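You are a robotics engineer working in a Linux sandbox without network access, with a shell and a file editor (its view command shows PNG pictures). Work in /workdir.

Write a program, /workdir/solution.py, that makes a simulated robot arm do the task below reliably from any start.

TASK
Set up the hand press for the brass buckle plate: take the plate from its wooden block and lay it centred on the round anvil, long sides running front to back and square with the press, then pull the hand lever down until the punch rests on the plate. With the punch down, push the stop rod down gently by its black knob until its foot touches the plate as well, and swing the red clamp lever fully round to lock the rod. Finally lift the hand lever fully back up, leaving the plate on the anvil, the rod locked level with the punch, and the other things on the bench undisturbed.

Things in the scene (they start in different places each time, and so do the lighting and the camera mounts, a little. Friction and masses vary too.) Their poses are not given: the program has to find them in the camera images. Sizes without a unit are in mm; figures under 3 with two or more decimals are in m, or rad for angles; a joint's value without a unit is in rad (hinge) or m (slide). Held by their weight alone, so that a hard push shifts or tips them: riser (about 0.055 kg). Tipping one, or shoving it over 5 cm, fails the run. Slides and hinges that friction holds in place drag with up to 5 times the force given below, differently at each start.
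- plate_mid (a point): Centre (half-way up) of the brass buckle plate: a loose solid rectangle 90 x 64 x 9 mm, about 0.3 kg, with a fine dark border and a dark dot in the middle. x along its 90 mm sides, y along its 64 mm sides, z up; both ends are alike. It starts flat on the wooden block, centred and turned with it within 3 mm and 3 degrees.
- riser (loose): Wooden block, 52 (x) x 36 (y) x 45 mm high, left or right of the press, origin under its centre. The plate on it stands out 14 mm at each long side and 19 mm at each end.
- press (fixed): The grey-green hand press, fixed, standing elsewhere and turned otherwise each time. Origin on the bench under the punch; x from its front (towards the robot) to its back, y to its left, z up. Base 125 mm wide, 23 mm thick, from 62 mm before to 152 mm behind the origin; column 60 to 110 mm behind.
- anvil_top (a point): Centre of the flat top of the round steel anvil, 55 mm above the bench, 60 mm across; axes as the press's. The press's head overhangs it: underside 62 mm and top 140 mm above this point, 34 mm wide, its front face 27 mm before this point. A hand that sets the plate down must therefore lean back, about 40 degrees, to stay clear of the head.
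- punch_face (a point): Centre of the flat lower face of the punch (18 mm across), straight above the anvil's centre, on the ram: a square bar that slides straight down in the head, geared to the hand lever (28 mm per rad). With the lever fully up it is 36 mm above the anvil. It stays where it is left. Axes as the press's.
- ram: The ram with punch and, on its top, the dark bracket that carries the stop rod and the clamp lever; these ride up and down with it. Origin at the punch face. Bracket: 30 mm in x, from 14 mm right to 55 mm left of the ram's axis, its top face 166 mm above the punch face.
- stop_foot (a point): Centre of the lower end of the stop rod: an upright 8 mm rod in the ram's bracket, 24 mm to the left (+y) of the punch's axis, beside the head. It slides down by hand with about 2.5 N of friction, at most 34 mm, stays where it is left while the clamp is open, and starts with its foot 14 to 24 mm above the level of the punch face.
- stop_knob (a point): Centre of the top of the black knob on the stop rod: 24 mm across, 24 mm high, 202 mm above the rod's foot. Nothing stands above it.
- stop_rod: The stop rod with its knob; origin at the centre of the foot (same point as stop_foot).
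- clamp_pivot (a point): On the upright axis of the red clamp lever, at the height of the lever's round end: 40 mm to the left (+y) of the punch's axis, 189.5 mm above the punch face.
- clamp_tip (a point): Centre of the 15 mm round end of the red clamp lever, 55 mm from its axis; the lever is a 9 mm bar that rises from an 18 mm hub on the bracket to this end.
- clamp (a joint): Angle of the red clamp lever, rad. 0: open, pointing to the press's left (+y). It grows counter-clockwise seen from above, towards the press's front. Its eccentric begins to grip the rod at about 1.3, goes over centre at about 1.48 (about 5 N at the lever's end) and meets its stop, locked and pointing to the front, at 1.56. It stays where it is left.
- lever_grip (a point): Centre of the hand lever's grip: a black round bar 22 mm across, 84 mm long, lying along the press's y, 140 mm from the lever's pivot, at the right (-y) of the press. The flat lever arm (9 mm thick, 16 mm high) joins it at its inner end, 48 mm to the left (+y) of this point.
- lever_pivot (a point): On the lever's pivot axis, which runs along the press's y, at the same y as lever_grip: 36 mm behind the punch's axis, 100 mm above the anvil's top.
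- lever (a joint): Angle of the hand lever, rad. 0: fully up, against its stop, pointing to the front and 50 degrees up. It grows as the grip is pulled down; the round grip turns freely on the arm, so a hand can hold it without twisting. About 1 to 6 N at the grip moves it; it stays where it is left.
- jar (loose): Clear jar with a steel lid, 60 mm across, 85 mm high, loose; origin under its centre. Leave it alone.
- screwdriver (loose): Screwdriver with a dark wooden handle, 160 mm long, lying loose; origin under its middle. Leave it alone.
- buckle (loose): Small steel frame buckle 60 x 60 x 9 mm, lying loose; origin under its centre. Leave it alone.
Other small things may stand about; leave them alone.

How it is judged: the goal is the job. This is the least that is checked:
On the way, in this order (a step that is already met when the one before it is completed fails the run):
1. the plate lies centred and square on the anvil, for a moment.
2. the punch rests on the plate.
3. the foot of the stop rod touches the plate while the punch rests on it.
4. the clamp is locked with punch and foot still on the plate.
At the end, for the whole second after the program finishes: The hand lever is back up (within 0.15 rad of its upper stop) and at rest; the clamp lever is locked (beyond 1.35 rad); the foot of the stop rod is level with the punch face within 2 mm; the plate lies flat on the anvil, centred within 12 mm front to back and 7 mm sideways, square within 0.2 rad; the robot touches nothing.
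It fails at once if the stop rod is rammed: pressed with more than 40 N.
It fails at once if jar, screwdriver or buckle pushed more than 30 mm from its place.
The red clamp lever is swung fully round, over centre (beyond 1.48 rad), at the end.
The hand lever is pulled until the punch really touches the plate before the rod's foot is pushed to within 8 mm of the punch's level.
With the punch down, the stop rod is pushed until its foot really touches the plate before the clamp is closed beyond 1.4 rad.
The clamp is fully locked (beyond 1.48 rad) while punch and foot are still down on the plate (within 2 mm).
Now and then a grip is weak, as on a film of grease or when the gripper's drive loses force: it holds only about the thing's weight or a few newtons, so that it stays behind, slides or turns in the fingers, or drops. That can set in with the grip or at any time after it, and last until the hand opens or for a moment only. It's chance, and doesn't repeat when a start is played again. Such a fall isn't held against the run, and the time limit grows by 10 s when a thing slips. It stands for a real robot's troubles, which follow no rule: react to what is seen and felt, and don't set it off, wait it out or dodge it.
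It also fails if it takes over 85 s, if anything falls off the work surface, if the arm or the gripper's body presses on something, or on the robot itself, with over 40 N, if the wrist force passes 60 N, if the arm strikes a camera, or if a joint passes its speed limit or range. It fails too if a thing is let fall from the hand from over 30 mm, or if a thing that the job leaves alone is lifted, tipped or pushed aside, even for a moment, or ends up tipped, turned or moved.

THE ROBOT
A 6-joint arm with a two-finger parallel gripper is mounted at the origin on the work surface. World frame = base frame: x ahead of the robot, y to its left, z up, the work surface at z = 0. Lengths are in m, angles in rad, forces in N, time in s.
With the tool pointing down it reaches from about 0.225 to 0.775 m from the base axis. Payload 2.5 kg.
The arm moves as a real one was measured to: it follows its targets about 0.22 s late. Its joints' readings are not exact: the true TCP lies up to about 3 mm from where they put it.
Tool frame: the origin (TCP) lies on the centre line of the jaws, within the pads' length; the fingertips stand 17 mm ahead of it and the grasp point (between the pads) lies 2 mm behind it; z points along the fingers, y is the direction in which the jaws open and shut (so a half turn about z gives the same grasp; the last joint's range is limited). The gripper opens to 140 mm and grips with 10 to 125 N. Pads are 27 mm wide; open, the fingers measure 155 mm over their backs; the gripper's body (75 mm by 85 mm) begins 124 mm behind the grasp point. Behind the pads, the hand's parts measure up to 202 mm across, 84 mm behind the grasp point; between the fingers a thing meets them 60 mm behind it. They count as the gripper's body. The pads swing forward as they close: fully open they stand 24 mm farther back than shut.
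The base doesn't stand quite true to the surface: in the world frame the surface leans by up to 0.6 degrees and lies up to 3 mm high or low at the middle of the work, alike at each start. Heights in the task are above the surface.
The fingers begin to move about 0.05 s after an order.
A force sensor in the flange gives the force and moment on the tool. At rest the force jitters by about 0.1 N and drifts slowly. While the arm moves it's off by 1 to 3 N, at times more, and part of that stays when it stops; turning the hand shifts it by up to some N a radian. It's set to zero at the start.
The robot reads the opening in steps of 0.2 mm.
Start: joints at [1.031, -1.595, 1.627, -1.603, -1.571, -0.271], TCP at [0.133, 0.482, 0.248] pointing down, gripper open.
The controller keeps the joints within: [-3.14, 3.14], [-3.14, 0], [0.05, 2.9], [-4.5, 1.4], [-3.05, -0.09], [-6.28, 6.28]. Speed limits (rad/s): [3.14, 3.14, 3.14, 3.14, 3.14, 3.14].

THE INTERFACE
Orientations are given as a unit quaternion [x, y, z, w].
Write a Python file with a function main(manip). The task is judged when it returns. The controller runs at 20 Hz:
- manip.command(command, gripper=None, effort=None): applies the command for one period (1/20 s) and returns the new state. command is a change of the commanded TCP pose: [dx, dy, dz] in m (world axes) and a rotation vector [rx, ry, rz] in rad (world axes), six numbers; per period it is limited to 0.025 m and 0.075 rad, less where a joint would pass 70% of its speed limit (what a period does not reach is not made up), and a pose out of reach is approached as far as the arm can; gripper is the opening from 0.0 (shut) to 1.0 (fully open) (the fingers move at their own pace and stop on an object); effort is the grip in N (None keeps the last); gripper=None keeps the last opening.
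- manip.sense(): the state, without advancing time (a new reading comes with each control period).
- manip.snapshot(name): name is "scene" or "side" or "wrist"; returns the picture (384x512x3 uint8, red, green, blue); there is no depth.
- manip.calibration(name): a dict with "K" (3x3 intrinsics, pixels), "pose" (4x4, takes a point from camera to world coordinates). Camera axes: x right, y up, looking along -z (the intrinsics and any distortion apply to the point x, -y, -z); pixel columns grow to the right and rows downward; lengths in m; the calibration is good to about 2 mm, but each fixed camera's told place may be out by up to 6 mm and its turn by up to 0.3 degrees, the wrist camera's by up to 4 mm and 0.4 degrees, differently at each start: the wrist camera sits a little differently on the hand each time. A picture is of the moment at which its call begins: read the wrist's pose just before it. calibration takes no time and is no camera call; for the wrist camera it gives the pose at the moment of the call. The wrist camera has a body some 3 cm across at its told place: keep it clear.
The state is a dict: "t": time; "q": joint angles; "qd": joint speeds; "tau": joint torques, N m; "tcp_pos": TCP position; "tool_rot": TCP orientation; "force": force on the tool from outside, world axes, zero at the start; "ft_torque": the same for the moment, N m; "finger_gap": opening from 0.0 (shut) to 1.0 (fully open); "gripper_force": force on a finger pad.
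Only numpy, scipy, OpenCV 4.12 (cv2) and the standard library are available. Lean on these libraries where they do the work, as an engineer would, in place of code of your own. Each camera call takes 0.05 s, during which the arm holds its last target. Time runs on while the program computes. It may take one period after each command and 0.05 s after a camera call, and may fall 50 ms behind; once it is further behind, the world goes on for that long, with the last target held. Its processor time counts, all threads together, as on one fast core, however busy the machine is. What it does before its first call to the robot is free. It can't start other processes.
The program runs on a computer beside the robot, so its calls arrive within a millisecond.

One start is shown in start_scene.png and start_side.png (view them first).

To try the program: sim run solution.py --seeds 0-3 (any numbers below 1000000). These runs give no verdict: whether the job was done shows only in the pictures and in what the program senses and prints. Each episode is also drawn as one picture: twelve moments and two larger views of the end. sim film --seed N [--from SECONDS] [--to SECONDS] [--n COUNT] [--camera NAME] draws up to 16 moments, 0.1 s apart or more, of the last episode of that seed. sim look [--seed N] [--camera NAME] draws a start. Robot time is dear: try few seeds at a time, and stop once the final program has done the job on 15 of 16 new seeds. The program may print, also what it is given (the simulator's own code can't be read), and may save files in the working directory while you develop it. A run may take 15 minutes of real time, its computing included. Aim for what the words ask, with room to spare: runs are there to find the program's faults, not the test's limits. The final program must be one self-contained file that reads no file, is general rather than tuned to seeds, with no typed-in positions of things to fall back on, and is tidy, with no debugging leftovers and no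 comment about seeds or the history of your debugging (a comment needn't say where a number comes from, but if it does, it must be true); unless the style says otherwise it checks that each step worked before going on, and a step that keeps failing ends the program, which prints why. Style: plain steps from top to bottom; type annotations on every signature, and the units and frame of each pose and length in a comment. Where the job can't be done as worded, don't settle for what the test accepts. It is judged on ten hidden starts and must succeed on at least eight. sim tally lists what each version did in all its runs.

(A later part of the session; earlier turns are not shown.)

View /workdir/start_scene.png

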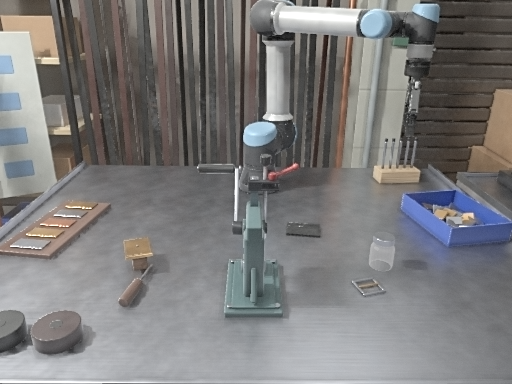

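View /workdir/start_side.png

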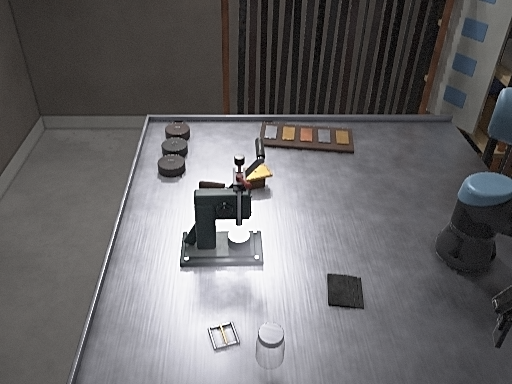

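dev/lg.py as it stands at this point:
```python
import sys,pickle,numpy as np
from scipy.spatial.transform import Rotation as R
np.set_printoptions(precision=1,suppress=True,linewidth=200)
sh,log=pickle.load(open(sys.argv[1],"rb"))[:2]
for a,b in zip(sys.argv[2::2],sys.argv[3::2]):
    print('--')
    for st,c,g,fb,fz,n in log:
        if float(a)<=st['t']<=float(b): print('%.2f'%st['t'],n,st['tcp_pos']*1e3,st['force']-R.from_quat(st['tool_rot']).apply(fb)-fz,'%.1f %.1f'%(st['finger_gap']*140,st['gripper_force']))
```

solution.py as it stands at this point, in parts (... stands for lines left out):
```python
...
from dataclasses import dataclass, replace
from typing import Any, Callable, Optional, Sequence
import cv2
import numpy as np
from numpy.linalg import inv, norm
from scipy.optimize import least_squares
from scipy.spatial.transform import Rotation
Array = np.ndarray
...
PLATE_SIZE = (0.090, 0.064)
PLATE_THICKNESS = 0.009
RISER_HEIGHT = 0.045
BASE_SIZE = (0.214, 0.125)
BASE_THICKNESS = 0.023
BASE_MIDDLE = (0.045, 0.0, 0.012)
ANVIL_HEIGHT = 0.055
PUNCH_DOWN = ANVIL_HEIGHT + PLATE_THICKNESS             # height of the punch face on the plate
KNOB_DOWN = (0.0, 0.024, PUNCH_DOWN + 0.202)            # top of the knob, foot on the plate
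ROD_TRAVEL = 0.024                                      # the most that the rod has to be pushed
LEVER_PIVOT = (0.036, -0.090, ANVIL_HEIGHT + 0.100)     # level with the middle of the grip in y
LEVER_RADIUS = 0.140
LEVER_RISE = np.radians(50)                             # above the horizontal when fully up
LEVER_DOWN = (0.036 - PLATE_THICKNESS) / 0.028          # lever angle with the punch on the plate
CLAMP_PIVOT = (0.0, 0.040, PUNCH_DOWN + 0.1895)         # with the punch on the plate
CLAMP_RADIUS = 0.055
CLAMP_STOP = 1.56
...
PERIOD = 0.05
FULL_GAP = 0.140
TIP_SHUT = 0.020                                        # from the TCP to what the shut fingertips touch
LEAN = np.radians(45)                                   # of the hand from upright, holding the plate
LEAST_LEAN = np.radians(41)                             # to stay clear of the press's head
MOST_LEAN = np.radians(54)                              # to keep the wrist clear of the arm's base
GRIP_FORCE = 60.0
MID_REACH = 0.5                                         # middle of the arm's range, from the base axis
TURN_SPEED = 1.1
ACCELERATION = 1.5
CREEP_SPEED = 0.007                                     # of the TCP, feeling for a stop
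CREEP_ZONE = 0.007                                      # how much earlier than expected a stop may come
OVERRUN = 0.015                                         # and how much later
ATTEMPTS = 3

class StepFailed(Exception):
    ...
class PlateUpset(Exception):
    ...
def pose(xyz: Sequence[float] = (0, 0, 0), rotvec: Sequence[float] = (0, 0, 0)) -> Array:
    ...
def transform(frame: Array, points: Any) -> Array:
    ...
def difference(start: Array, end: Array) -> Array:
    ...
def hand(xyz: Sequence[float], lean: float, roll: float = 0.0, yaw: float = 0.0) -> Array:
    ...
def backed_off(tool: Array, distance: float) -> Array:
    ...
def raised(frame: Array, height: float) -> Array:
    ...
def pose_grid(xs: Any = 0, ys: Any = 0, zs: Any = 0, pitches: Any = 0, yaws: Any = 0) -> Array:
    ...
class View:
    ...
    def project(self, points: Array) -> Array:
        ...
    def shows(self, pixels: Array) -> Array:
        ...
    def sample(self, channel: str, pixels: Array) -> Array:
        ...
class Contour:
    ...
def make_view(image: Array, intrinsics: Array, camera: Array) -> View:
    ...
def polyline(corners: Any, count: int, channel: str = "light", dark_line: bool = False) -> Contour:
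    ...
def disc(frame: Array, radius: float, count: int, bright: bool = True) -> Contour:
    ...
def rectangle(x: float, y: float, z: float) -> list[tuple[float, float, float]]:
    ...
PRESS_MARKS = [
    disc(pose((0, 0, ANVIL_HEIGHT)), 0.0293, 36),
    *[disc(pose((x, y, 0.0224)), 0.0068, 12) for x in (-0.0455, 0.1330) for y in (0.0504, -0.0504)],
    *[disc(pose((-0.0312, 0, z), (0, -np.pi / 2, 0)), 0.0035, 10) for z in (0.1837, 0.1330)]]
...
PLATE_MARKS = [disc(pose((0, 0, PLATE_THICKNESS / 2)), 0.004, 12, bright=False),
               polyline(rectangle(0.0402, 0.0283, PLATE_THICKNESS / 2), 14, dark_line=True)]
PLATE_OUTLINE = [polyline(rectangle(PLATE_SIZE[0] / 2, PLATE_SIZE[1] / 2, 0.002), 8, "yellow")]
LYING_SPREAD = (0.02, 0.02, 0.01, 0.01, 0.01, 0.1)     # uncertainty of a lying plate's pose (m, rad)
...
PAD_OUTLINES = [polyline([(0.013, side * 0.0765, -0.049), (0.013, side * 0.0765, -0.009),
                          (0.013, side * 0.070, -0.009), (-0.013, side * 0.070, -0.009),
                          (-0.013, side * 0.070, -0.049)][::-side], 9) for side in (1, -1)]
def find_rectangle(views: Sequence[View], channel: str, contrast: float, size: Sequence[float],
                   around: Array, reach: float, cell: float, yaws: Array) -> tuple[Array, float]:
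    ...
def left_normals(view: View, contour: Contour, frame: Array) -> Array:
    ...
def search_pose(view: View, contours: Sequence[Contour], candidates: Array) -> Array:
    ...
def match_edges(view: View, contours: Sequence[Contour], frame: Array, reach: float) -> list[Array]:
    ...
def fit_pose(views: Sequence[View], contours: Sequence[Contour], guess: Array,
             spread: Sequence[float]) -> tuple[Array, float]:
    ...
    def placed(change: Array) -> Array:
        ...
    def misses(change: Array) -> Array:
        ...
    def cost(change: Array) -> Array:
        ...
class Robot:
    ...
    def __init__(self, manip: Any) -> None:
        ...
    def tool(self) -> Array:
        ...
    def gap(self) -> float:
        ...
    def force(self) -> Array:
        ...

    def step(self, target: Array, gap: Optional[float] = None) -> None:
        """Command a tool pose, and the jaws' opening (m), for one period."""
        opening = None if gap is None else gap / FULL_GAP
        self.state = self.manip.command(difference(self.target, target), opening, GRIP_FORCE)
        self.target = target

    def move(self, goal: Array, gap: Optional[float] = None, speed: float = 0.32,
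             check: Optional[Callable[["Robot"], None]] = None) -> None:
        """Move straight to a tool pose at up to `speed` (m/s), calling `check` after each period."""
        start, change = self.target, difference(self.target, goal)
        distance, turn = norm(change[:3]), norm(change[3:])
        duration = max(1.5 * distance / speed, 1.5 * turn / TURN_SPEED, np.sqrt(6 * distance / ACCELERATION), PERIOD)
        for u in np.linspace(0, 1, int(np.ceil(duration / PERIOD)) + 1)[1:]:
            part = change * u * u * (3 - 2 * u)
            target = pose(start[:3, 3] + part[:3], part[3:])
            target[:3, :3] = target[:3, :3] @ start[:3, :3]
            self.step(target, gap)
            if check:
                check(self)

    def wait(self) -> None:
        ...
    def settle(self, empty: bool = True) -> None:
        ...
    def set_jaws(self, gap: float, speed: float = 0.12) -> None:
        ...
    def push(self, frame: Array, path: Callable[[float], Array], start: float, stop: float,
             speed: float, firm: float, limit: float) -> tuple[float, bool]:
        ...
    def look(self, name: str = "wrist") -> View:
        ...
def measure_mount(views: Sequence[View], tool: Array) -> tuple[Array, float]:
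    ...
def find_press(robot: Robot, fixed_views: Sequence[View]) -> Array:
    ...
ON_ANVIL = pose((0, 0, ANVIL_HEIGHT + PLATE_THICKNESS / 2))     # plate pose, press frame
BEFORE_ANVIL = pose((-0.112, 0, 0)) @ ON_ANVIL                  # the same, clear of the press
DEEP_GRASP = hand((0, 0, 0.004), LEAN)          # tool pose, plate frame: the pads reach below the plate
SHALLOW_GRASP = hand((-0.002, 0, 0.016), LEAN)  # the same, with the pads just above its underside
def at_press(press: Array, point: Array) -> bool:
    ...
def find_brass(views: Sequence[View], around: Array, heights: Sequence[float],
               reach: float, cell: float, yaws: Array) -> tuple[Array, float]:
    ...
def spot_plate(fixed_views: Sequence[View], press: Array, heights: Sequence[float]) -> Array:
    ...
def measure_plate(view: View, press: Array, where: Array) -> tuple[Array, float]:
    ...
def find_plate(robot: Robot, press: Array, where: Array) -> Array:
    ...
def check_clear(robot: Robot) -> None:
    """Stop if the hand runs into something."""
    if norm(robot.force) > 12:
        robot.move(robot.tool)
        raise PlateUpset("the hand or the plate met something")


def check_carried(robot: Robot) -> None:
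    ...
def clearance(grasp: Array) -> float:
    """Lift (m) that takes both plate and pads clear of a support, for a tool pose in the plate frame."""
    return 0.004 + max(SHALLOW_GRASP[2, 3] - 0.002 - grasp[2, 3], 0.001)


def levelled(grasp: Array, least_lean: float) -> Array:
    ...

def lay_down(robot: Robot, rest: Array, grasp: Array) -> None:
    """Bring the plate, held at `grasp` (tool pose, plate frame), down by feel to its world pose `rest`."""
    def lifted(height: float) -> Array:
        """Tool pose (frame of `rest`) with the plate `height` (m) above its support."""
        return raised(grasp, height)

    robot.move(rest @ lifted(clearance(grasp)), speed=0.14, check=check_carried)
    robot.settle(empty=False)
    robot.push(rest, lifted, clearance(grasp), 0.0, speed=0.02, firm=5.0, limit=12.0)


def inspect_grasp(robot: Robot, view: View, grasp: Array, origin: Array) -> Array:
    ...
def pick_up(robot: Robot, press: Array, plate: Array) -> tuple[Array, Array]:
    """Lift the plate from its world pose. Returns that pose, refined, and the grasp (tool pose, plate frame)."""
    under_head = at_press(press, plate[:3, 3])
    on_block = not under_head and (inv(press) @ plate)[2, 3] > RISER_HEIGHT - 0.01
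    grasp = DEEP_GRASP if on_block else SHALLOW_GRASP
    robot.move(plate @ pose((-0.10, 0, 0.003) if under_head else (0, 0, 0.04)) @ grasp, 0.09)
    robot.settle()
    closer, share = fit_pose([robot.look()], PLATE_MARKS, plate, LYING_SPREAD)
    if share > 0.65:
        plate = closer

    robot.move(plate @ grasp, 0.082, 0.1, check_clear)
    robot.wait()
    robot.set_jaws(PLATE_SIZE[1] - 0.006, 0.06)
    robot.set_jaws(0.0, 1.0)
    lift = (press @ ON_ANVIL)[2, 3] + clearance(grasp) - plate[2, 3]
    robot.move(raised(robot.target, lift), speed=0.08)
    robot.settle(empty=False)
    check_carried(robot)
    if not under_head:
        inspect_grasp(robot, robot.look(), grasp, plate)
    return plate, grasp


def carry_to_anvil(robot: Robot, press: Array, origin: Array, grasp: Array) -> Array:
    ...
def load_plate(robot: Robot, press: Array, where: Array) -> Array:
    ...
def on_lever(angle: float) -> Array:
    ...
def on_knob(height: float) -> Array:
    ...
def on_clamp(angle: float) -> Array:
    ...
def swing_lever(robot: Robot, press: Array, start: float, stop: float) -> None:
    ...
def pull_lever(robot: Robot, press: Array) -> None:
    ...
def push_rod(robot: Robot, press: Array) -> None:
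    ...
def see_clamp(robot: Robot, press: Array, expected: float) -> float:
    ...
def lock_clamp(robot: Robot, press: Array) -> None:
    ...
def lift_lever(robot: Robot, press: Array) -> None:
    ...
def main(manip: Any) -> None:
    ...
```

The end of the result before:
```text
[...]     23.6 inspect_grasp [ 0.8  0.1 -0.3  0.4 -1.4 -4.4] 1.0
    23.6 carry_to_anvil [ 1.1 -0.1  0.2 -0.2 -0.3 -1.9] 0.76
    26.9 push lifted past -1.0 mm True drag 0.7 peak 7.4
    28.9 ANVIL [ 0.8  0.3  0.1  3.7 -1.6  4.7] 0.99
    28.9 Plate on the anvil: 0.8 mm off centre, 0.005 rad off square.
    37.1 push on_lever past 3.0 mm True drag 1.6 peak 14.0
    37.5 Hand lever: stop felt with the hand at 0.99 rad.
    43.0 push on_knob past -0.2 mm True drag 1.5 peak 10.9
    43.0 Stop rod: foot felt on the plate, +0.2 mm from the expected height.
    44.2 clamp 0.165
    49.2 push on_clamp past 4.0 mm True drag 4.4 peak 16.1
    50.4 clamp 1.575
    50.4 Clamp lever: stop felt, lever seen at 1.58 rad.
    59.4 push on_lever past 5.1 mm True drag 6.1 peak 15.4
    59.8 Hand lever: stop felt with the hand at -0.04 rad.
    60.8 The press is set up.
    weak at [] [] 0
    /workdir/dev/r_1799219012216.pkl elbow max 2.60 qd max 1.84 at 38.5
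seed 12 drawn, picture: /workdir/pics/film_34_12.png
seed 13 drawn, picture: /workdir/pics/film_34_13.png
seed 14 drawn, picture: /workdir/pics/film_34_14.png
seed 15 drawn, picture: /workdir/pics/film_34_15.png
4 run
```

```bash
cd /workdir; sim film --seed 6 --from 21.4 --to 22.2 --n 8 --camera side;  sim film --seed 6 --from 21.4 --to 22.2 --n 8 --camera wrist; ls -t pics | head -3
```

View /workdir/pics/film_30_6.png

```text
picture: /workdir/pics/part_3_6.png
picture: /workdir/pics/part_4_6.png
part_4_6.png
part_3_6.png
film_34_15.png
```

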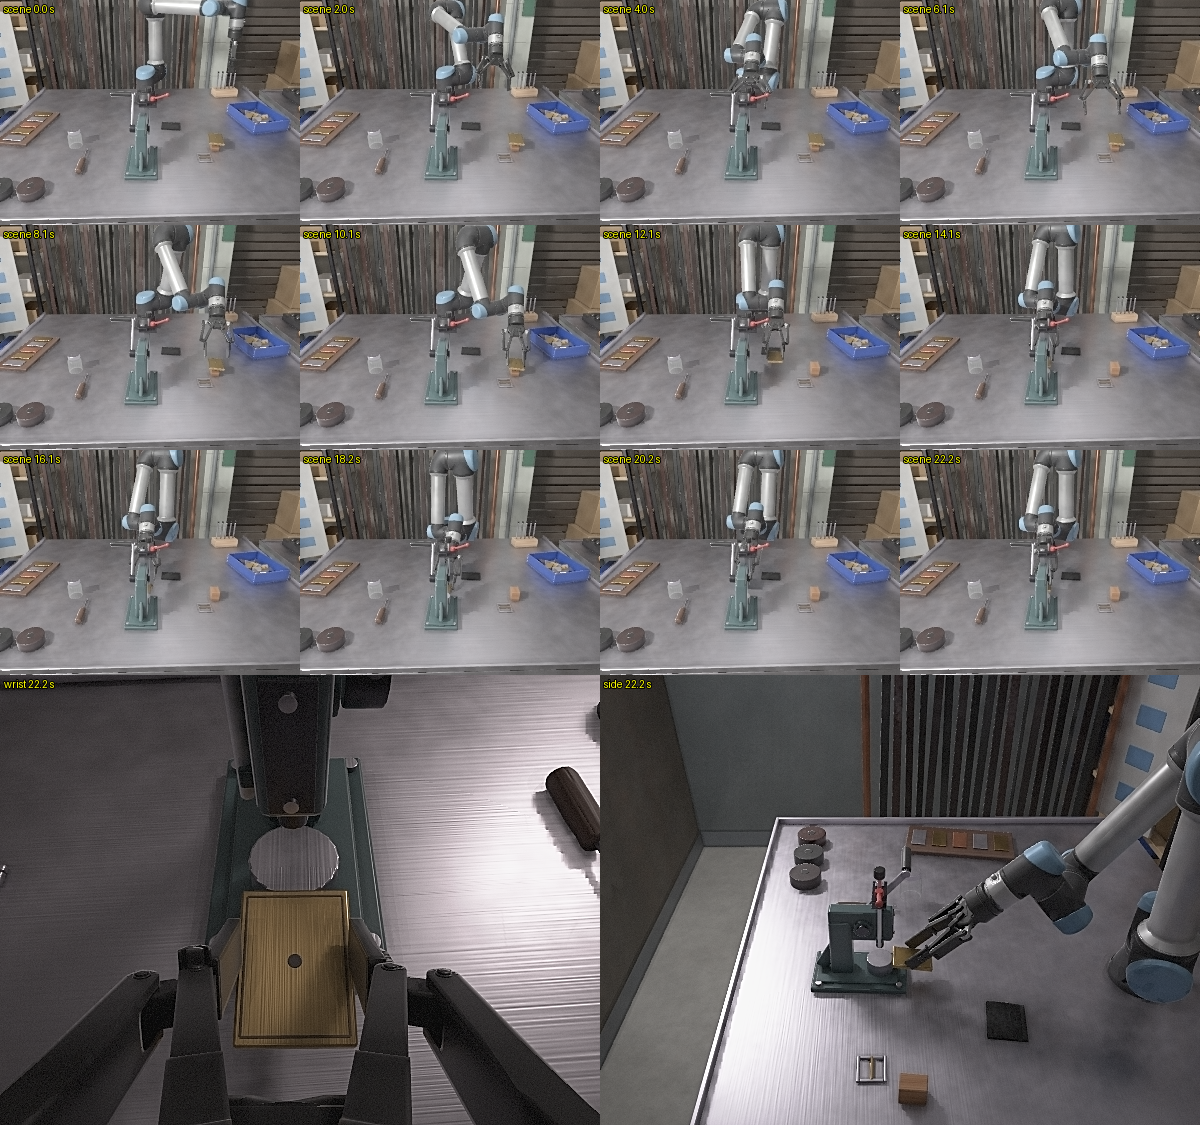

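```bash
cd /workdir; python3 dev/lg.py dev/r_1799218794741.pkl 22.0 23.9 | awk 'NR%2==0'; python3 dev/lg.py dev/r_1799219012216.pkl 10.6 12.4 | awk 'NR%2==0'
```

View /workdir/pics/part_4_6.png

```text
22.06 move [494.9  44.7  81.1] [0.  0.1 0.1] 60.0 60.5
22.16 move [495.   44.7  81.1] [ 0.1 -0.3 -0. ] 60.0 60.5
22.26 move [496.6  44.9  81.1] [-0.8  0.4 -0.4] 60.0 60.5
22.36 move [500.6  45.3  81.2] [-0.2  0.2 -0.9] 60.0 60.5
22.46 move [507.2  46.1  81.4] [-0.2  0.5 -0.7] 60.0 60.5
22.56 move [516.1  47.2  81.5] [-0.5  0.8 -1.2] 60.0 60.5
22.66 move [526.9  48.5  81.7] [-0.   0.5 -0.2] 60.0 60.5
22.76 move [539.1  50.   81.9] [-0.4 -0.4 -0. ] 60.0 60.5
22.86 move [551.8  51.6  82. ] [-0.1  0.3 -0.8] 60.0 60.5
22.96 move [564.4  53.3  82.1] [-0.4  0.2  0.1] 60.0 60.5
23.06 move [576.3  54.8  82.2] [-0.8  1.1 -0.7] 60.0 60.5
23.16 move [586.8  56.3  82.2] [-0.1  0.4  0.1] 60.0 60.5
23.26 move [595.2  57.5  82.2] [-0.1  0.5 -0.3] 60.0 60.5
23.36 wait [600.8  58.3  82.2] [-0.   0.5 -0.5] 60.0 60.5
23.46 wait [603.7  58.7  82.3] [-0.1  0.1 -0.1] 60.0 60.5
23.56 wait [605.   58.9  82.2] [-0.3  0.2 -0.2] 60.0 60.5
23.66 wait [605.6  59.   82.2] [-0.4 -0.1 -0.5] 60.0 60.5
23.76 push [605.8  59.   82.2] [-0.2  0.4  0.2] 60.0 60.5
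23.86 push [605.9  59.1  82. ] [-0.2  0.3  0.1] 60.0 60.5
10.62 move [524.4 277.5  77.1] [-0.   0.1 -0.3] 61.4 60.7
10.72 move [524.4 277.1  77.2] [ 0.1  0.6 -0.4] 61.4 60.7
10.82 move [524.3 274.3  77.2] [-0.1  1.2  0.3] 61.4 60.7
10.92 move [524.  267.   77.3] [0.3 1.4 0.4] 61.4 60.7
11.02 move [523.7 254.9  77.3] [0.1 2.  0.2] 61.4 60.7
11.12 move [523.2 238.4  77.3] [-0.5  1.2  0.6] 61.4 60.7
11.22 move [522.5 218.3  77.3] [-0.5  1.4  1.3] 61.4 60.7
11.32 move [521.8 195.8  77.3] [0.5 0.3 0.9] 61.4 60.7
11.42 move [520.9 172.   77.3] [1.  0.4 0.4] 61.4 60.6
11.52 move [519.9 148.1  77.3] [ 0.4 -0.   1. ] 61.4 60.6
11.62 move [518.8 125.2  77.3] [0.4 0.  0.4] 61.4 60.7
11.72 move [517.9 104.6  77.4] [ 0.4 -1.5  1.2] 61.4 55.6
11.82 move [516.8  87.4  77.3] [ 0.6 -0.3  0.6] 60.8 64.5
11.92 wait [516.1  74.8  77.4] [-0.7 -0.8  0.1] 60.8 64.5
12.02 wait [515.6  67.3  77.5] [-0.4 -0.6  0.6] 60.8 64.5
12.12 wait [515.4  63.9  77.6] [-0.3  0.1  0.5] 60.8 64.5
12.22 wait [515.2  62.4  77.6] [-0.2 -0.2  1.2] 60.8 64.5
12.32 wait [515.1  61.8  77.6] [-0.   0.2  1. ] 60.8 64.5
```

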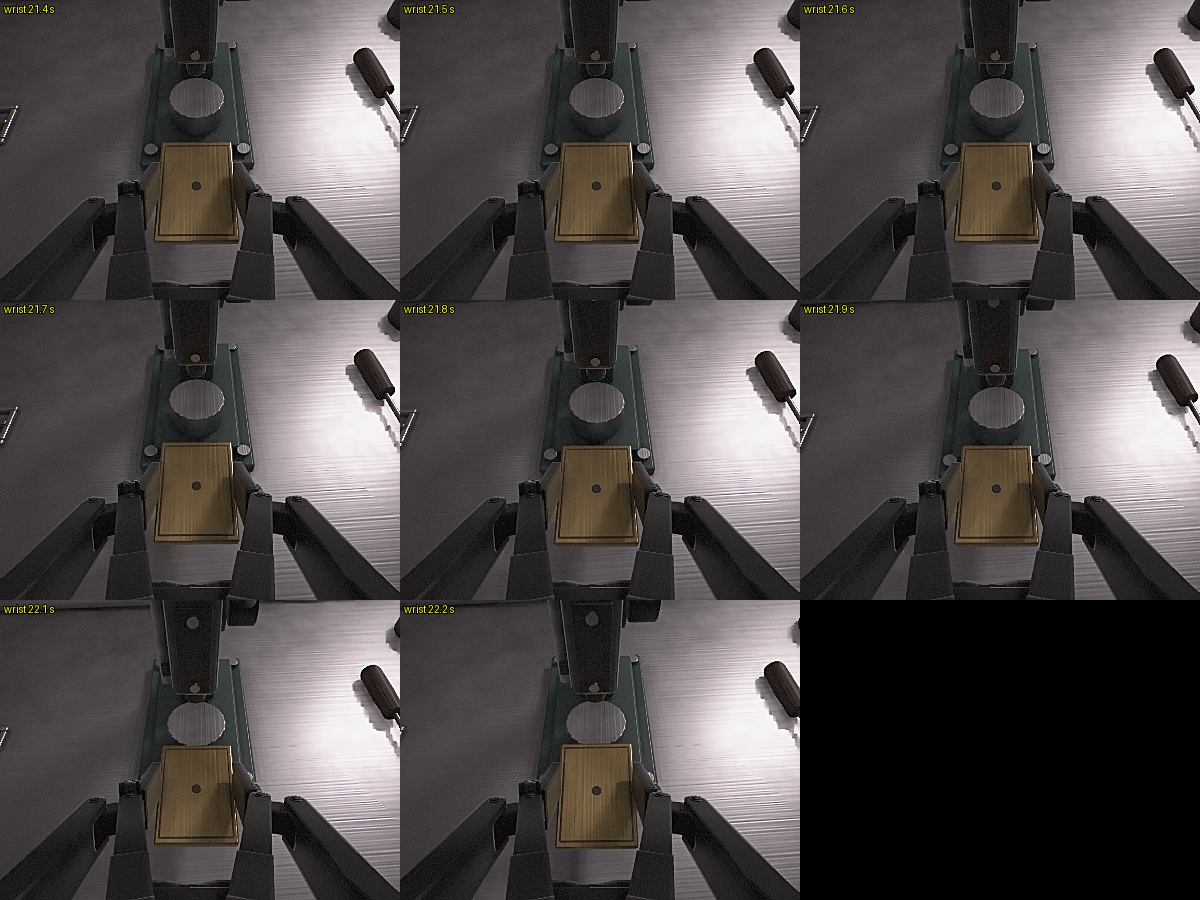

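```bash
cd /workdir; python3 - <<'E'
s=open('solution.py').read()
a=s.index("    def move(self"); b=s.index("    def wait(")
s=s[:a]+'''    def glide(self, goal: Array, duration: float, gap: Optional[float] = None,
              check: Optional[Callable[["Robot"], None]] = None) -> None:
        """Go straight to a tool pose in `duration` (s), calling `check` after each period."""
        start, change = self.target, difference(self.target, goal)
        for u in np.linspace(0, 1, int(duration / PERIOD) + 2)[1:]:
            part = change * u * u * (3 - 2 * u)
            target = pose(start[:3, 3] + part[:3], part[3:])
            target[:3, :3] = target[:3, :3] @ start[:3, :3]
            self.step(target, gap)
            if check:
                check(self)

    def move(self, goal: Array, gap: Optional[float] = None, speed: float = TRAVEL_SPEED,
             check: Optional[Callable[["Robot"], None]] = None) -> None:
        """Go straight to a tool pose at up to `speed` (m/s), with the jaws at `gap` (m)."""
        distance, turn = norm(difference(self.target, goal).reshape(2, 3), axis=1)
        duration = max(1.5 * distance / speed, 1.5 * turn / TURN_SPEED, np.sqrt(6 * distance / ACCELERATION))
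        self.glide(goal, duration, gap, check)

    def halt(self) -> None:
        """Take the target, which runs ahead of the arm, back to where the arm is."""
        self.glide(self.tool, norm(difference(self.target, self.tool)[:3]) / TRAVEL_SPEED)

'''+s[b:]
s=s.replace("TURN_SPEED = 1.1","TRAVEL_SPEED = 0.32\nTURN_SPEED = 1.1")
s=s.replace("robot.move(robot.tool)\n","robot.halt()\n")
s=s.replace("return 0.004 + max(SHALLOW_GRASP[2, 3] - 0.002 - grasp[2, 3], 0.001)","return max(SHALLOW_GRASP[2, 3] + 0.002 - grasp[2, 3], 0.011)")
s=s.replace("speed=0.14, check=check_carried","speed=0.07, check=check_carried")
s=s.replace("""    lift = (press @ ON_ANVIL)[2, 3] + clearance(grasp) - plate[2, 3]
    robot.move(raised(robot.target, lift), speed=0.08)""","""    lift = 0.004 if under_head else (press @ ON_ANVIL)[2, 3] + clearance(grasp) - plate[2, 3]      # m
    robot.move(raised(robot.target, lift), speed=0.08)""")
open('solution.py','w').write(s)
E
echo '{"drop":["lay_down",30,6,80],"short":1}' > dev/cfg.json; sim run dev/run.py --seeds 9 | cut -c1-150; sed -n '1,62p;290,700p' solution.py
```

```text
seed 9: ran (29.84 s, 0.59 s of it while the program computed)
  peaks (forces smoothed over 0.04 s; joint_speed as a share of its limit): {'wrist_N': 11.34, 'joint_speed': 0.49}
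  printed:
    4.7 measure_mount [ 1.9  1.4  1.   0.6 -0.3 -0.3] 0.9
    4.8 find_press [636.5 -25.4   1.9  -5.3  -5.4 127.6] 0.83
    7.0 measure_plate [537.1 320.   50.6   0.6  -1.4 280.2] 1.0
    8.2 pick_up [537.4 320.1  50.7  -0.   -2.6 279.9] 1.0
    10.9 inspect_grasp [ 0.3 -0.  -0.3  0.2 -2.1 -1.3] 1.0
    13.6 inspect_grasp [ 0.3 -0.  -0.3  0.2 -2.3 -1.1] 1.0
    13.6 carry_to_anvil [-0.1  0.2 -0.5 -0.3 -0.6 -1.5] 0.77
    15.2 Taking the plate anew: the plate is not in the jaws.
    16.8 measure_plate [506.5 -42.1   6.3  -0.6  -1.3 146.5] 1.0
    17.6 pick_up [506.5 -42.    6.4  -0.7  -3.  147.2] 1.0
    21.2 inspect_grasp [ 0.4 -0.1 -1.1 -0.7 -5.8 -1.9] 1.0
    22.1 inspect_grasp [ 0.4 -0.1 -1.1 -0.6 -4.6 -2.8] 1.0
    22.1 carry_to_anvil [ 0.2  0.  -0.1  0.1 -0.5  1.2] 0.8
    26.5 push lifted past 0.2 mm True drag 0.5 peak 8.4
    28.5 ANVIL [ 0.4  0.1 -0.   3.6  2.7  0.5] 0.88
    28.5 Plate on the anvil: 0.4 mm off centre, 0.000 rad off square.
    28.5 Stopped: dev: end after loading.
    weak at [19.1] [26.6] 2
    /workdir/dev/r_1799219162191.pkl elbow max 2.73 qd max 1.52 at 3.9
seed 9 drawn, picture: /workdir/pics/film_35_9.png
1 run
"""Set up the hand press: plate on the anvil, punch down, stop rod down, clamp locked, lever up.

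Lengths are in m, angles in rad, forces in N, times in s. A pose is a 4x4 matrix. Frames:
  world   the robot's base frame
  press   origin on the bench under the punch; x to the back, y to the left, z up
  plate   origin at the plate's centre; x along its long sides, away from the hand; z up
  tool    origin at the TCP; z along the fingers, y across the jaws, wrist camera on the +x side
"""
from dataclasses import dataclass, replace
from typing import Any, Callable, Optional, Sequence

import cv2
import numpy as np
from numpy.linalg import inv, norm
from scipy.optimize import least_squares
from scipy.spatial.transform import Rotation

Array = np.ndarray
cv2.setNumThreads(1)

# The things (m, rad; positions in the press frame).
PLATE_SIZE = (0.090, 0.064)
PLATE_THICKNESS = 0.009
RISER_HEIGHT = 0.045
BASE_SIZE = (0.214, 0.125)
BASE_THICKNESS = 0.023
BASE_MIDDLE = (0.045, 0.0, 0.012)
ANVIL_HEIGHT = 0.055
PUNCH_DOWN = ANVIL_HEIGHT + PLATE_THICKNESS             # height of the punch face on the plate
KNOB_DOWN = (0.0, 0.024, PUNCH_DOWN + 0.202)            # top of the knob, foot on the plate
ROD_TRAVEL = 0.024                                      # the most that the rod has to be pushed
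LEVER_PIVOT = (0.036, -0.090, ANVIL_HEIGHT + 0.100)     # level with the middle of the grip in y
LEVER_RADIUS = 0.140
LEVER_RISE = np.radians(50)                             # above the horizontal when fully up
LEVER_DOWN = (0.036 - PLATE_THICKNESS) / 0.028          # lever angle with the punch on the plate
CLAMP_PIVOT = (0.0, 0.040, PUNCH_DOWN + 0.1895)         # with the punch on the plate
CLAMP_RADIUS = 0.055
CLAMP_STOP = 1.56

# The robot (m, rad, s, N).
PERIOD = 0.05
FULL_GAP = 0.140
TIP_SHUT = 0.020                                        # from the TCP to what the shut fingertips touch
LEAN = np.radians(45)                                   # of the hand from upright, holding the plate
LEAST_LEAN = np.radians(41)                             # to stay clear of the press's head
MOST_LEAN = np.radians(54)                              # to keep the wrist clear of the arm's base
GRIP_FORCE = 60.0
MID_REACH = 0.5                                         # middle of the arm's range, from the base axis
TRAVEL_SPEED = 0.32
TURN_SPEED = 1.1
ACCELERATION = 1.5
CREEP_SPEED = 0.007                                     # of the TCP, feeling for a stop
CREEP_ZONE = 0.007                                      # how much earlier than expected a stop may come
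OVERRUN = 0.015                                         # and how much later
ATTEMPTS = 3


class StepFailed(Exception):
    """A step did not work; the message says why."""


class PlateUpset(Exception):
        frame = placed(change)
        return np.concatenate([((view.project(transform(frame, points)) - edges) * normals).sum(axis=1)
                               for view, (points, edges, normals) in zip(views, matches)])

    def cost(change: Array) -> Array:
        miss = misses(change)
        return np.r_[miss / (0.5 + miss ** 2) ** 0.4, 1.5 * change]

    change = np.zeros(6)
    for reach in (4.0, 2.5, 2.0):
        matches = [match_edges(view, contours, placed(change), reach) for view in views]
        change = least_squares(cost, change, method="lm", xtol=1e-3, ftol=1e-3).x
    total = len(views) * sum(len(contour.points) for contour in contours)
    return placed(change), float(np.sum(abs(misses(change)) < 1) / total)


# ---------------------------------------------------------------- the robot

class Robot:
    """Smooth moves, felt moves and pictures. Tool poses are in the world frame."""

    def __init__(self, manip: Any) -> None:
        self.manip = manip
        self.state = manip.sense()
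        self.target = self.tool         # the commanded tool pose
        self.mount = np.eye(4)          # true pose of the wrist camera in the frame of its told pose
        self.force_bias = np.zeros(3)   # the part of the sensor's offset that turns with the hand (N, tool axes)
        self.force_zero = np.zeros(3)   # the rest of its offset (N, world axes)
        self.unloaded = [self.state]    # states with nothing pressing on the hand

    @property
    def tool(self) -> Array:
        """Measured tool pose."""
        return pose(self.state["tcp_pos"], Rotation.from_quat(self.state["tool_rot"]).as_rotvec())

    @property
    def gap(self) -> float:
        """Opening of the jaws (m)."""
        return self.state["finger_gap"] * FULL_GAP

    @property
    def force(self) -> Array:
        """Force on the hand since it was last zeroed (N, world axes)."""
        return self.state["force"] - self.tool[:3, :3] @ self.force_bias - self.force_zero

    def step(self, target: Array, gap: Optional[float] = None) -> None:
        """Command a tool pose, and the jaws' opening (m), for one period."""
        opening = None if gap is None else gap / FULL_GAP
        self.state = self.manip.command(difference(self.target, target), opening, GRIP_FORCE)
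        self.target = target

    def glide(self, goal: Array, duration: float, gap: Optional[float] = None,
              check: Optional[Callable[["Robot"], None]] = None) -> None:
        """Go straight to a tool pose in `duration` (s), calling `check` after each period."""
        start, change = self.target, difference(self.target, goal)
        for u in np.linspace(0, 1, int(duration / PERIOD) + 2)[1:]:
            part = change * u * u * (3 - 2 * u)
            target = pose(start[:3, 3] + part[:3], part[3:])
            target[:3, :3] = target[:3, :3] @ start[:3, :3]
            self.step(target, gap)
            if check:
                check(self)

    def move(self, goal: Array, gap: Optional[float] = None, speed: float = TRAVEL_SPEED,
             check: Optional[Callable[["Robot"], None]] = None) -> None:
        """Go straight to a tool pose at up to `speed` (m/s), with the jaws at `gap` (m)."""
        distance, turn = norm(difference(self.target, goal).reshape(2, 3), axis=1)
        duration = max(1.5 * distance / speed, 1.5 * turn / TURN_SPEED, np.sqrt(6 * distance / ACCELERATION))
        self.glide(goal, duration, gap, check)

    def halt(self) -> None:
        """Take the target, which runs ahead of the arm, back to where the arm is."""
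        self.glide(self.tool, norm(difference(self.target, self.tool)[:3]) / TRAVEL_SPEED)

    def wait(self) -> None:
        """Hold the target until the arm is at rest."""
        for waited in range(20):
            self.step(self.target)
            if waited >= 3 and norm(self.state["qd"]) < 0.02:
                return

    def settle(self, empty: bool = True) -> None:
        """Come to rest on the target, touching nothing, and take the force there as zero.

        With an `empty` hand the reading also refines the sensor's bias.
        """
        goal = self.target
        for _ in range(ATTEMPTS):
            self.wait()
            error = difference(self.tool, goal)
            if norm(error[:3]) < 0.0012 and norm(error[3:]) < 0.008:
                break
            self.target = self.tool     # the controller has cut a command short: make up for it
            self.move(goal, speed=0.1)
        else:
            raise StepFailed("the arm does not reach its target")
        if empty:
            self.unloaded.append(self.state)
            turns = Rotation.from_quat([state["tool_rot"] for state in self.unloaded]).as_matrix()
            forces = np.array([state["force"] for state in self.unloaded])
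            self.force_bias = np.linalg.lstsq((turns - turns.mean(axis=0)).reshape(-1, 3),
                                              (forces - forces.mean(axis=0)).ravel(), rcond=0.1)[0]
        self.force_zero = self.force_zero + self.force

    def set_jaws(self, gap: float, speed: float = 0.12) -> None:
        """Bring the jaws to an opening (m) at `speed` (m/s) and wait until they have stopped."""
        for between in np.linspace(self.gap, gap, int(abs(gap - self.gap) / speed / PERIOD) + 2)[1:]:
            self.step(self.target, between)
        for _ in range(3):
            self.step(self.target)

    def push(self, frame: Array, path: Callable[[float], Array], start: float, stop: float,
             speed: float, firm: float, limit: float) -> tuple[float, bool]:
        """Follow path(s), a tool pose in `frame`, from s = `start` to a hard stop expected at s = `stop`.

        The TCP runs at `speed` (m/s) and creeps near the stop, which is felt as `firm` (N) more than
        the drag met on the way. It gives up at `limit` (N) or when the jaws give way.
        Returns the s that the hand reached and whether it felt the stop there.
        """
        sense = np.sign(stop - start)
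        scale = norm(difference(path(stop), path(stop + 1e-3))[:3]) / 1e-3      # m of travel per unit of s
        s, rate, gap, drags = start, 0.0, self.gap, [0.0]
        while True:
            ahead = sense * (stop - s) * scale                                  # m from the target to the stop
            rate = min(speed, rate + 0.01, CREEP_SPEED + 4 * max(ahead - CREEP_ZONE, 0))
            s += sense * rate * PERIOD / scale
            self.step(frame @ path(s))
            forward = difference(self.target, frame @ path(s + sense * 1e-3))[:3]
            forward /= norm(forward)
            lag = difference(self.tool, self.target)[:3] @ forward              # m from the hand to the target
            resistance = -self.force @ forward
            near = ahead + lag < CREEP_ZONE
            if not near:
                drags.append(resistance)
            overloaded = norm(self.force) > limit
            felt = near and (overloaded or resistance > max(np.median(drags[-6:]), 0) + firm)
            if felt or overloaded or abs(self.gap - gap) > 0.005 or ahead + lag < -OVERRUN:
                break
        s -= sense * lag / scale
        for _ in range(4):
            self.step(frame @ path(s))
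        return s, bool(felt)

    def look(self, name: str = "wrist") -> View:
        """Take a picture."""
        calibration = self.manip.calibration(name)
        camera = np.array(calibration["pose"]) @ (self.mount if name == "wrist" else np.eye(4))
        return make_view(self.manip.snapshot(name), np.array(calibration["K"]), camera)


# ---------------------------------------------------------------- step 1: find the press

def measure_mount(views: Sequence[View], tool: Array) -> tuple[Array, float]:
    """True pose of the wrist camera in the frame of its told pose, from the open pads, and the fit's share.

    `tool` is the world pose of the tool in the last view.
    """
    in_camera = inv(views[-1].camera) @ tool
    pads = [replace(pad, points=transform(in_camera, pad.points), tangents=pad.tangents @ in_camera[:3, :3].T)
            for pad in PAD_OUTLINES]
    views = [replace(view, camera=np.eye(4)) for view in views]
    shifts = np.linspace(-0.007, 0.007, 15)
    guess = search_pose(views[-1], pads, pose_grid(shifts, shifts))
    error, share = fit_pose(views, pads, guess, (0.003, 0.003, 0.003, 0.004, 0.004, 0.004))
    return inv(error), share


def find_press(robot: Robot, fixed_views: Sequence[View]) -> Array:
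    """World pose of the press: roughly from the fixed cameras, then closely from the wrist."""
    base, score = find_rectangle(fixed_views, "green", 0.15, BASE_SIZE, np.array([MID_REACH, 0, BASE_MIDDLE[2]]),
                                 0.4, 0.005, np.radians(np.arange(-45, 46, 3)))
    if score < 0.1:
        raise StepFailed("the fixed cameras show no press")
    rough = base @ inv(pose(BASE_MIDDLE))

    shifts, turns = np.linspace(-0.024, 0.024, 25), np.linspace(-0.18, 0.18, 11)
    candidates = rough @ pose_grid(shifts, shifts, yaws=turns)
    told_views = []
    for side, height in ((0.11, 0.19), (0.0, 0.17), (-0.05, 0.14), (0.05, 0.13)):   # TCP, press frame (m)
        robot.move(rough @ hand((-0.12, side, height), LEAN, yaw=-3.5 * side), FULL_GAP)
        robot.settle()
        told_views = [*told_views[-1:], robot.look()]
        if len(told_views) < 2:
            continue
        mount, pads_share = measure_mount(told_views, robot.tool)
        views = [replace(view, camera=view.camera @ mount) for view in told_views]
        guess = search_pose(views[-1], PRESS_MARKS, candidates)
        press, share = fit_pose(views, PRESS_MARKS, guess, (0.02, 0.02, 0.005, 0.005, 0.005, 0.1))
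        if pads_share > 0.45 and share > 0.5:
            robot.mount = mount
            return press
    raise StepFailed("the wrist camera shows the press or the finger pads too poorly")


# ---------------------------------------------------------------- step 2: lay the plate on the anvil

ON_ANVIL = pose((0, 0, ANVIL_HEIGHT + PLATE_THICKNESS / 2))     # plate pose, press frame
BEFORE_ANVIL = pose((-0.112, 0, 0)) @ ON_ANVIL                  # the same, clear of the press
DEEP_GRASP = hand((0, 0, 0.004), LEAN)          # tool pose, plate frame: the pads reach below the plate
SHALLOW_GRASP = hand((-0.002, 0, 0.016), LEAN)  # the same, with the pads just above its underside


def at_press(press: Array, point: Array) -> bool:
    """Whether a world point (m) is so near the press that the hand has to come at it from the front."""
    x, y, _ = transform(inv(press), point)
    return x > -0.09 and abs(y) < 0.08


def find_brass(views: Sequence[View], around: Array, heights: Sequence[float],
               reach: float, cell: float, yaws: Array) -> tuple[Array, float]:
    """World pose and score of the best plate-sized patch of brass, at one of the heights (m) over `around`."""
    top = pose((0, 0, PLATE_THICKNESS / 2))
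    faces, scores = zip(*[find_rectangle(views, "yellow", 0.4, PLATE_SIZE, around + (0, 0, height + PLATE_THICKNESS),
                                         reach, cell, yaws) for height in heights])
    return faces[int(np.argmax(scores))] @ inv(top), max(scores)


def spot_plate(fixed_views: Sequence[View], press: Array, heights: Sequence[float]) -> Array:
    """Rough world position (m) of the plate, lying near the press on a support of one of the heights (m)."""
    plate, score = find_brass(fixed_views, press[:3, 3], heights, 0.42, 0.005, np.radians(np.arange(-90, 90, 30)))
    if score < 0.1:
        raise StepFailed("the fixed cameras show no plate")
    return plate[:3, 3]


def measure_plate(view: View, press: Array, where: Array) -> tuple[Array, float]:
    """World pose of the plate lying flat near the world point `where` (m), and the fit's share."""
    heights = (0.0, BASE_THICKNESS, ANVIL_HEIGHT) if at_press(press, where) else (0.0, RISER_HEIGHT)
    outward = np.arctan2(where[1], where[0]) / 2
    rough, _ = find_brass([view], np.r_[where[:2], press[2, 3]], heights, 0.14, 0.003,
                          outward + np.radians(np.arange(-90, 90, 7.5)))
    shifts = np.linspace(-0.008, 0.008, 9)
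    candidates = rough @ pose_grid(shifts, shifts[2:-2], (-0.004, 0, 0.004), 0, np.linspace(-0.09, 0.09, 7))
    return fit_pose([view], PLATE_MARKS, search_pose(view, PLATE_MARKS, candidates), LYING_SPREAD)


def find_plate(robot: Robot, press: Array, where: Array) -> Array:
    """World pose of the plate, which was last known to be near the world point `where` (m)."""
    for attempt in range(ATTEMPTS):
        if at_press(press, where):
            robot.move(press @ raised(BEFORE_ANVIL, 0.014 + 0.025 * attempt) @ DEEP_GRASP, 0.09, 0.2)
        else:
            above = (where[0] - 0.03, where[1], press[2, 3] + 0.14)
            robot.move(hand(above, (0.6, 0.75, 0.45)[attempt]), FULL_GAP)
        robot.settle()
        plate, share = measure_plate(robot.look(), press, where)
        if share > 0.65:
            return plate
        if attempt == 1:
            where = spot_plate([robot.look("scene"), robot.look("side")], press, (0.0, RISER_HEIGHT))
    raise StepFailed("the plate is not to be seen lying flat")


def check_clear(robot: Robot) -> None:
    """Stop if the hand runs into something."""
    if norm(robot.force) > 12:
        robot.halt()
        raise PlateUpset("the hand or the plate met something")


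def check_carried(robot: Robot) -> None:
    """Stop if the plate leaves the jaws or runs into something."""
    if abs(robot.gap - PLATE_SIZE[1]) > 0.008:
        raise PlateUpset("the plate is not in the jaws")
    check_clear(robot)


def clearance(grasp: Array) -> float:
    """Lift (m) that takes both plate and pads clear of a support, for a tool pose in the plate frame."""
    return max(SHALLOW_GRASP[2, 3] + 0.002 - grasp[2, 3], 0.011)


def levelled(grasp: Array, least_lean: float) -> Array:
    """The grasp (tool pose, plate frame), tilting the plate if the hand would lean too little or too much (rad)."""
    lean = np.arctan2(grasp[0, 2], -grasp[2, 2])
    tilt = lean - np.clip(lean, least_lean, MOST_LEAN)
    return pose((0, 0, 0.03 * abs(tilt)), (0, tilt, 0)) @ grasp


def lay_down(robot: Robot, rest: Array, grasp: Array) -> None:
    """Bring the plate, held at `grasp` (tool pose, plate frame), down by feel to its world pose `rest`."""
    def lifted(height: float) -> Array:
        """Tool pose (frame of `rest`) with the plate `height` (m) above its support."""
        return raised(grasp, height)

    robot.move(rest @ lifted(clearance(grasp)), speed=0.07, check=check_carried)
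    robot.settle(empty=False)
    robot.push(rest, lifted, clearance(grasp), 0.0, speed=0.02, firm=5.0, limit=12.0)


def inspect_grasp(robot: Robot, view: View, grasp: Array, origin: Array) -> Array:
    """The tool pose in the plate frame as seen, if it is still near `grasp` and the grip is firm.

    Otherwise the plate goes back to `origin`, the world pose that it was taken from.
    """
    check_carried(robot)
    slid = pose_grid(xs=np.linspace(-0.02, 0.02, 17), zs=np.linspace(-0.018, 0.006, 7),
                     pitches=np.linspace(-0.9, 0.9, 19))
    guess = search_pose(view, PLATE_MARKS + PLATE_OUTLINE, robot.tool @ inv(grasp) @ slid)
    plate, share = fit_pose([view], PLATE_MARKS, guess, (0.01, 0.002, 0.01, 0.01, 0.2, 0.02))
    seen = inv(plate) @ robot.tool if share > 0.55 else grasp
    slide = difference(inv(grasp), inv(seen))
    firm = robot.state["gripper_force"] > GRIP_FORCE / 2
    if firm and share > 0.55 and norm(slide[:3]) < 0.005 and norm(slide[3:]) < 0.22:
        return seen
    grasp = levelled(seen, 0.2)
    robot.move(raised(origin, 0.025) @ grasp, speed=0.25, check=check_carried)
    lay_down(robot, origin, grasp)
    raise PlateUpset("the plate does not sit firmly in the jaws")


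def pick_up(robot: Robot, press: Array, plate: Array) -> tuple[Array, Array]:
    """Lift the plate from its world pose. Returns that pose, refined, and the grasp (tool pose, plate frame)."""
    under_head = at_press(press, plate[:3, 3])
    on_block = not under_head and (inv(press) @ plate)[2, 3] > RISER_HEIGHT - 0.01
    grasp = DEEP_GRASP if on_block else SHALLOW_GRASP
    robot.move(plate @ pose((-0.10, 0, 0.003) if under_head else (0, 0, 0.04)) @ grasp, 0.09)
    robot.settle()
    closer, share = fit_pose([robot.look()], PLATE_MARKS, plate, LYING_SPREAD)
    if share > 0.65:
        plate = closer

    robot.move(plate @ grasp, 0.082, 0.1, check_clear)
    robot.wait()
    robot.set_jaws(PLATE_SIZE[1] - 0.006, 0.06)
    robot.set_jaws(0.0, 1.0)
    lift = 0.004 if under_head else (press @ ON_ANVIL)[2, 3] + clearance(grasp) - plate[2, 3]      # m
    robot.move(raised(robot.target, lift), speed=0.08)
    robot.settle(empty=False)
    check_carried(robot)
    if not under_head:
        inspect_grasp(robot, robot.look(), grasp, plate)
    return plate, grasp


def carry_to_anvil(robot: Robot, press: Array, origin: Array, grasp: Array) -> Array:
    """Set the plate, taken from `origin` (world), on the anvil. Returns the press's world pose, refined."""
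    robot.move(press @ raised(BEFORE_ANVIL, clearance(grasp)) @ grasp, speed=0.25, check=check_carried)
    robot.settle(empty=False)
    view = robot.look()
    grasp = inspect_grasp(robot, view, grasp, origin)
    closer, share = fit_pose([view], PRESS_MARKS, press, (0.003, 0.003, 0.002, 0.003, 0.003, 0.01))
    if share > 0.45:
        press = closer
    lay_down(robot, press @ ON_ANVIL, levelled(grasp, LEAST_LEAN))
    return press


def load_plate(robot: Robot, press: Array, where: Array) -> Array:
    """Take the plate from near `where` (world, m) until it is seen centred on the anvil.

    Returns the press's world pose, refined.
    """
    plate = find_plate(robot, press, where)
    for _ in range(ATTEMPTS + 1):
        try:
            origin, grasp = pick_up(robot, press, plate)
            press = carry_to_anvil(robot, press, origin, grasp)
        except PlateUpset as upset:
            print(f"Taking the plate anew: {upset}.")
        robot.set_jaws(0.085, 0.08)
        plate = find_plate(robot, press, robot.tool[:3, 3])
        error = abs(difference(ON_ANVIL, inv(press) @ plate))
        if (error < (0.006, 0.0035, 0.006, 0.1, 0.1, 0.07)).all():      # m and rad, press axes
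            print(f"Plate on the anvil: {1e3 * norm(error[:2]):.1f} mm off centre, {error[5]:.3f} rad off square.")
            return press
    raise StepFailed("the plate could not be laid centred on the anvil")


# ---------------------------------------------------------------- steps 3 to 6: work the press

def on_lever(angle: float) -> Array:
    """Tool pose (press frame) with the hand lever's grip between the jaws, at a lever angle (rad)."""
    rise = LEVER_RISE - angle
    grip = LEVER_PIVOT + LEVER_RADIUS * np.array([-np.cos(rise), 0, np.sin(rise)])
    return hand(grip, LEAN, np.pi / 2)


def on_knob(height: float) -> Array:
    """Tool pose (press frame) with the shut fingertips on the knob, the foot `height` (m) above the plate."""
    return hand(np.add(KNOB_DOWN, (0, 0, TIP_SHUT + height)), 0.0, np.pi / 2)


def on_clamp(angle: float) -> Array:
    """Tool pose (press frame) with the clamp lever's end between the jaws, at a clamp angle (rad)."""
    end = CLAMP_PIVOT + CLAMP_RADIUS * np.array([-np.sin(angle), np.cos(angle), 0])
    return hand(end + (0, 0, 0.005), 0.0, np.pi / 2, angle)


def swing_lever(robot: Robot, press: Array, start: float, stop: float) -> None:
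    """Swing the hand lever from one angle (rad) to the stop expected at another, and leave it.

    The jaws keep 3 mm of play, so that the grip rolls on a pad and the arm never fights the hinge.
    """
    sense = np.sign(stop - start)
    angle = start + 0.02 * sense
    robot.move(press @ backed_off(on_lever(angle), 0.04), 0.06)
    robot.settle()
    for _ in range(ATTEMPTS):
        robot.move(press @ on_lever(angle), speed=0.15)
        robot.set_jaws(0.025)
        angle, felt = robot.push(press, on_lever, angle, stop, speed=0.08, firm=8.0, limit=45.0)
        robot.set_jaws(0.05)
        if felt:
            print(f"Hand lever: stop felt with the hand at {angle:.2f} rad.")
            robot.move(backed_off(robot.target, 0.05), speed=0.2)
            return
        angle -= 0.1 * sense
    raise StepFailed(f"the hand lever met no stop near {stop:.2f} rad")
```

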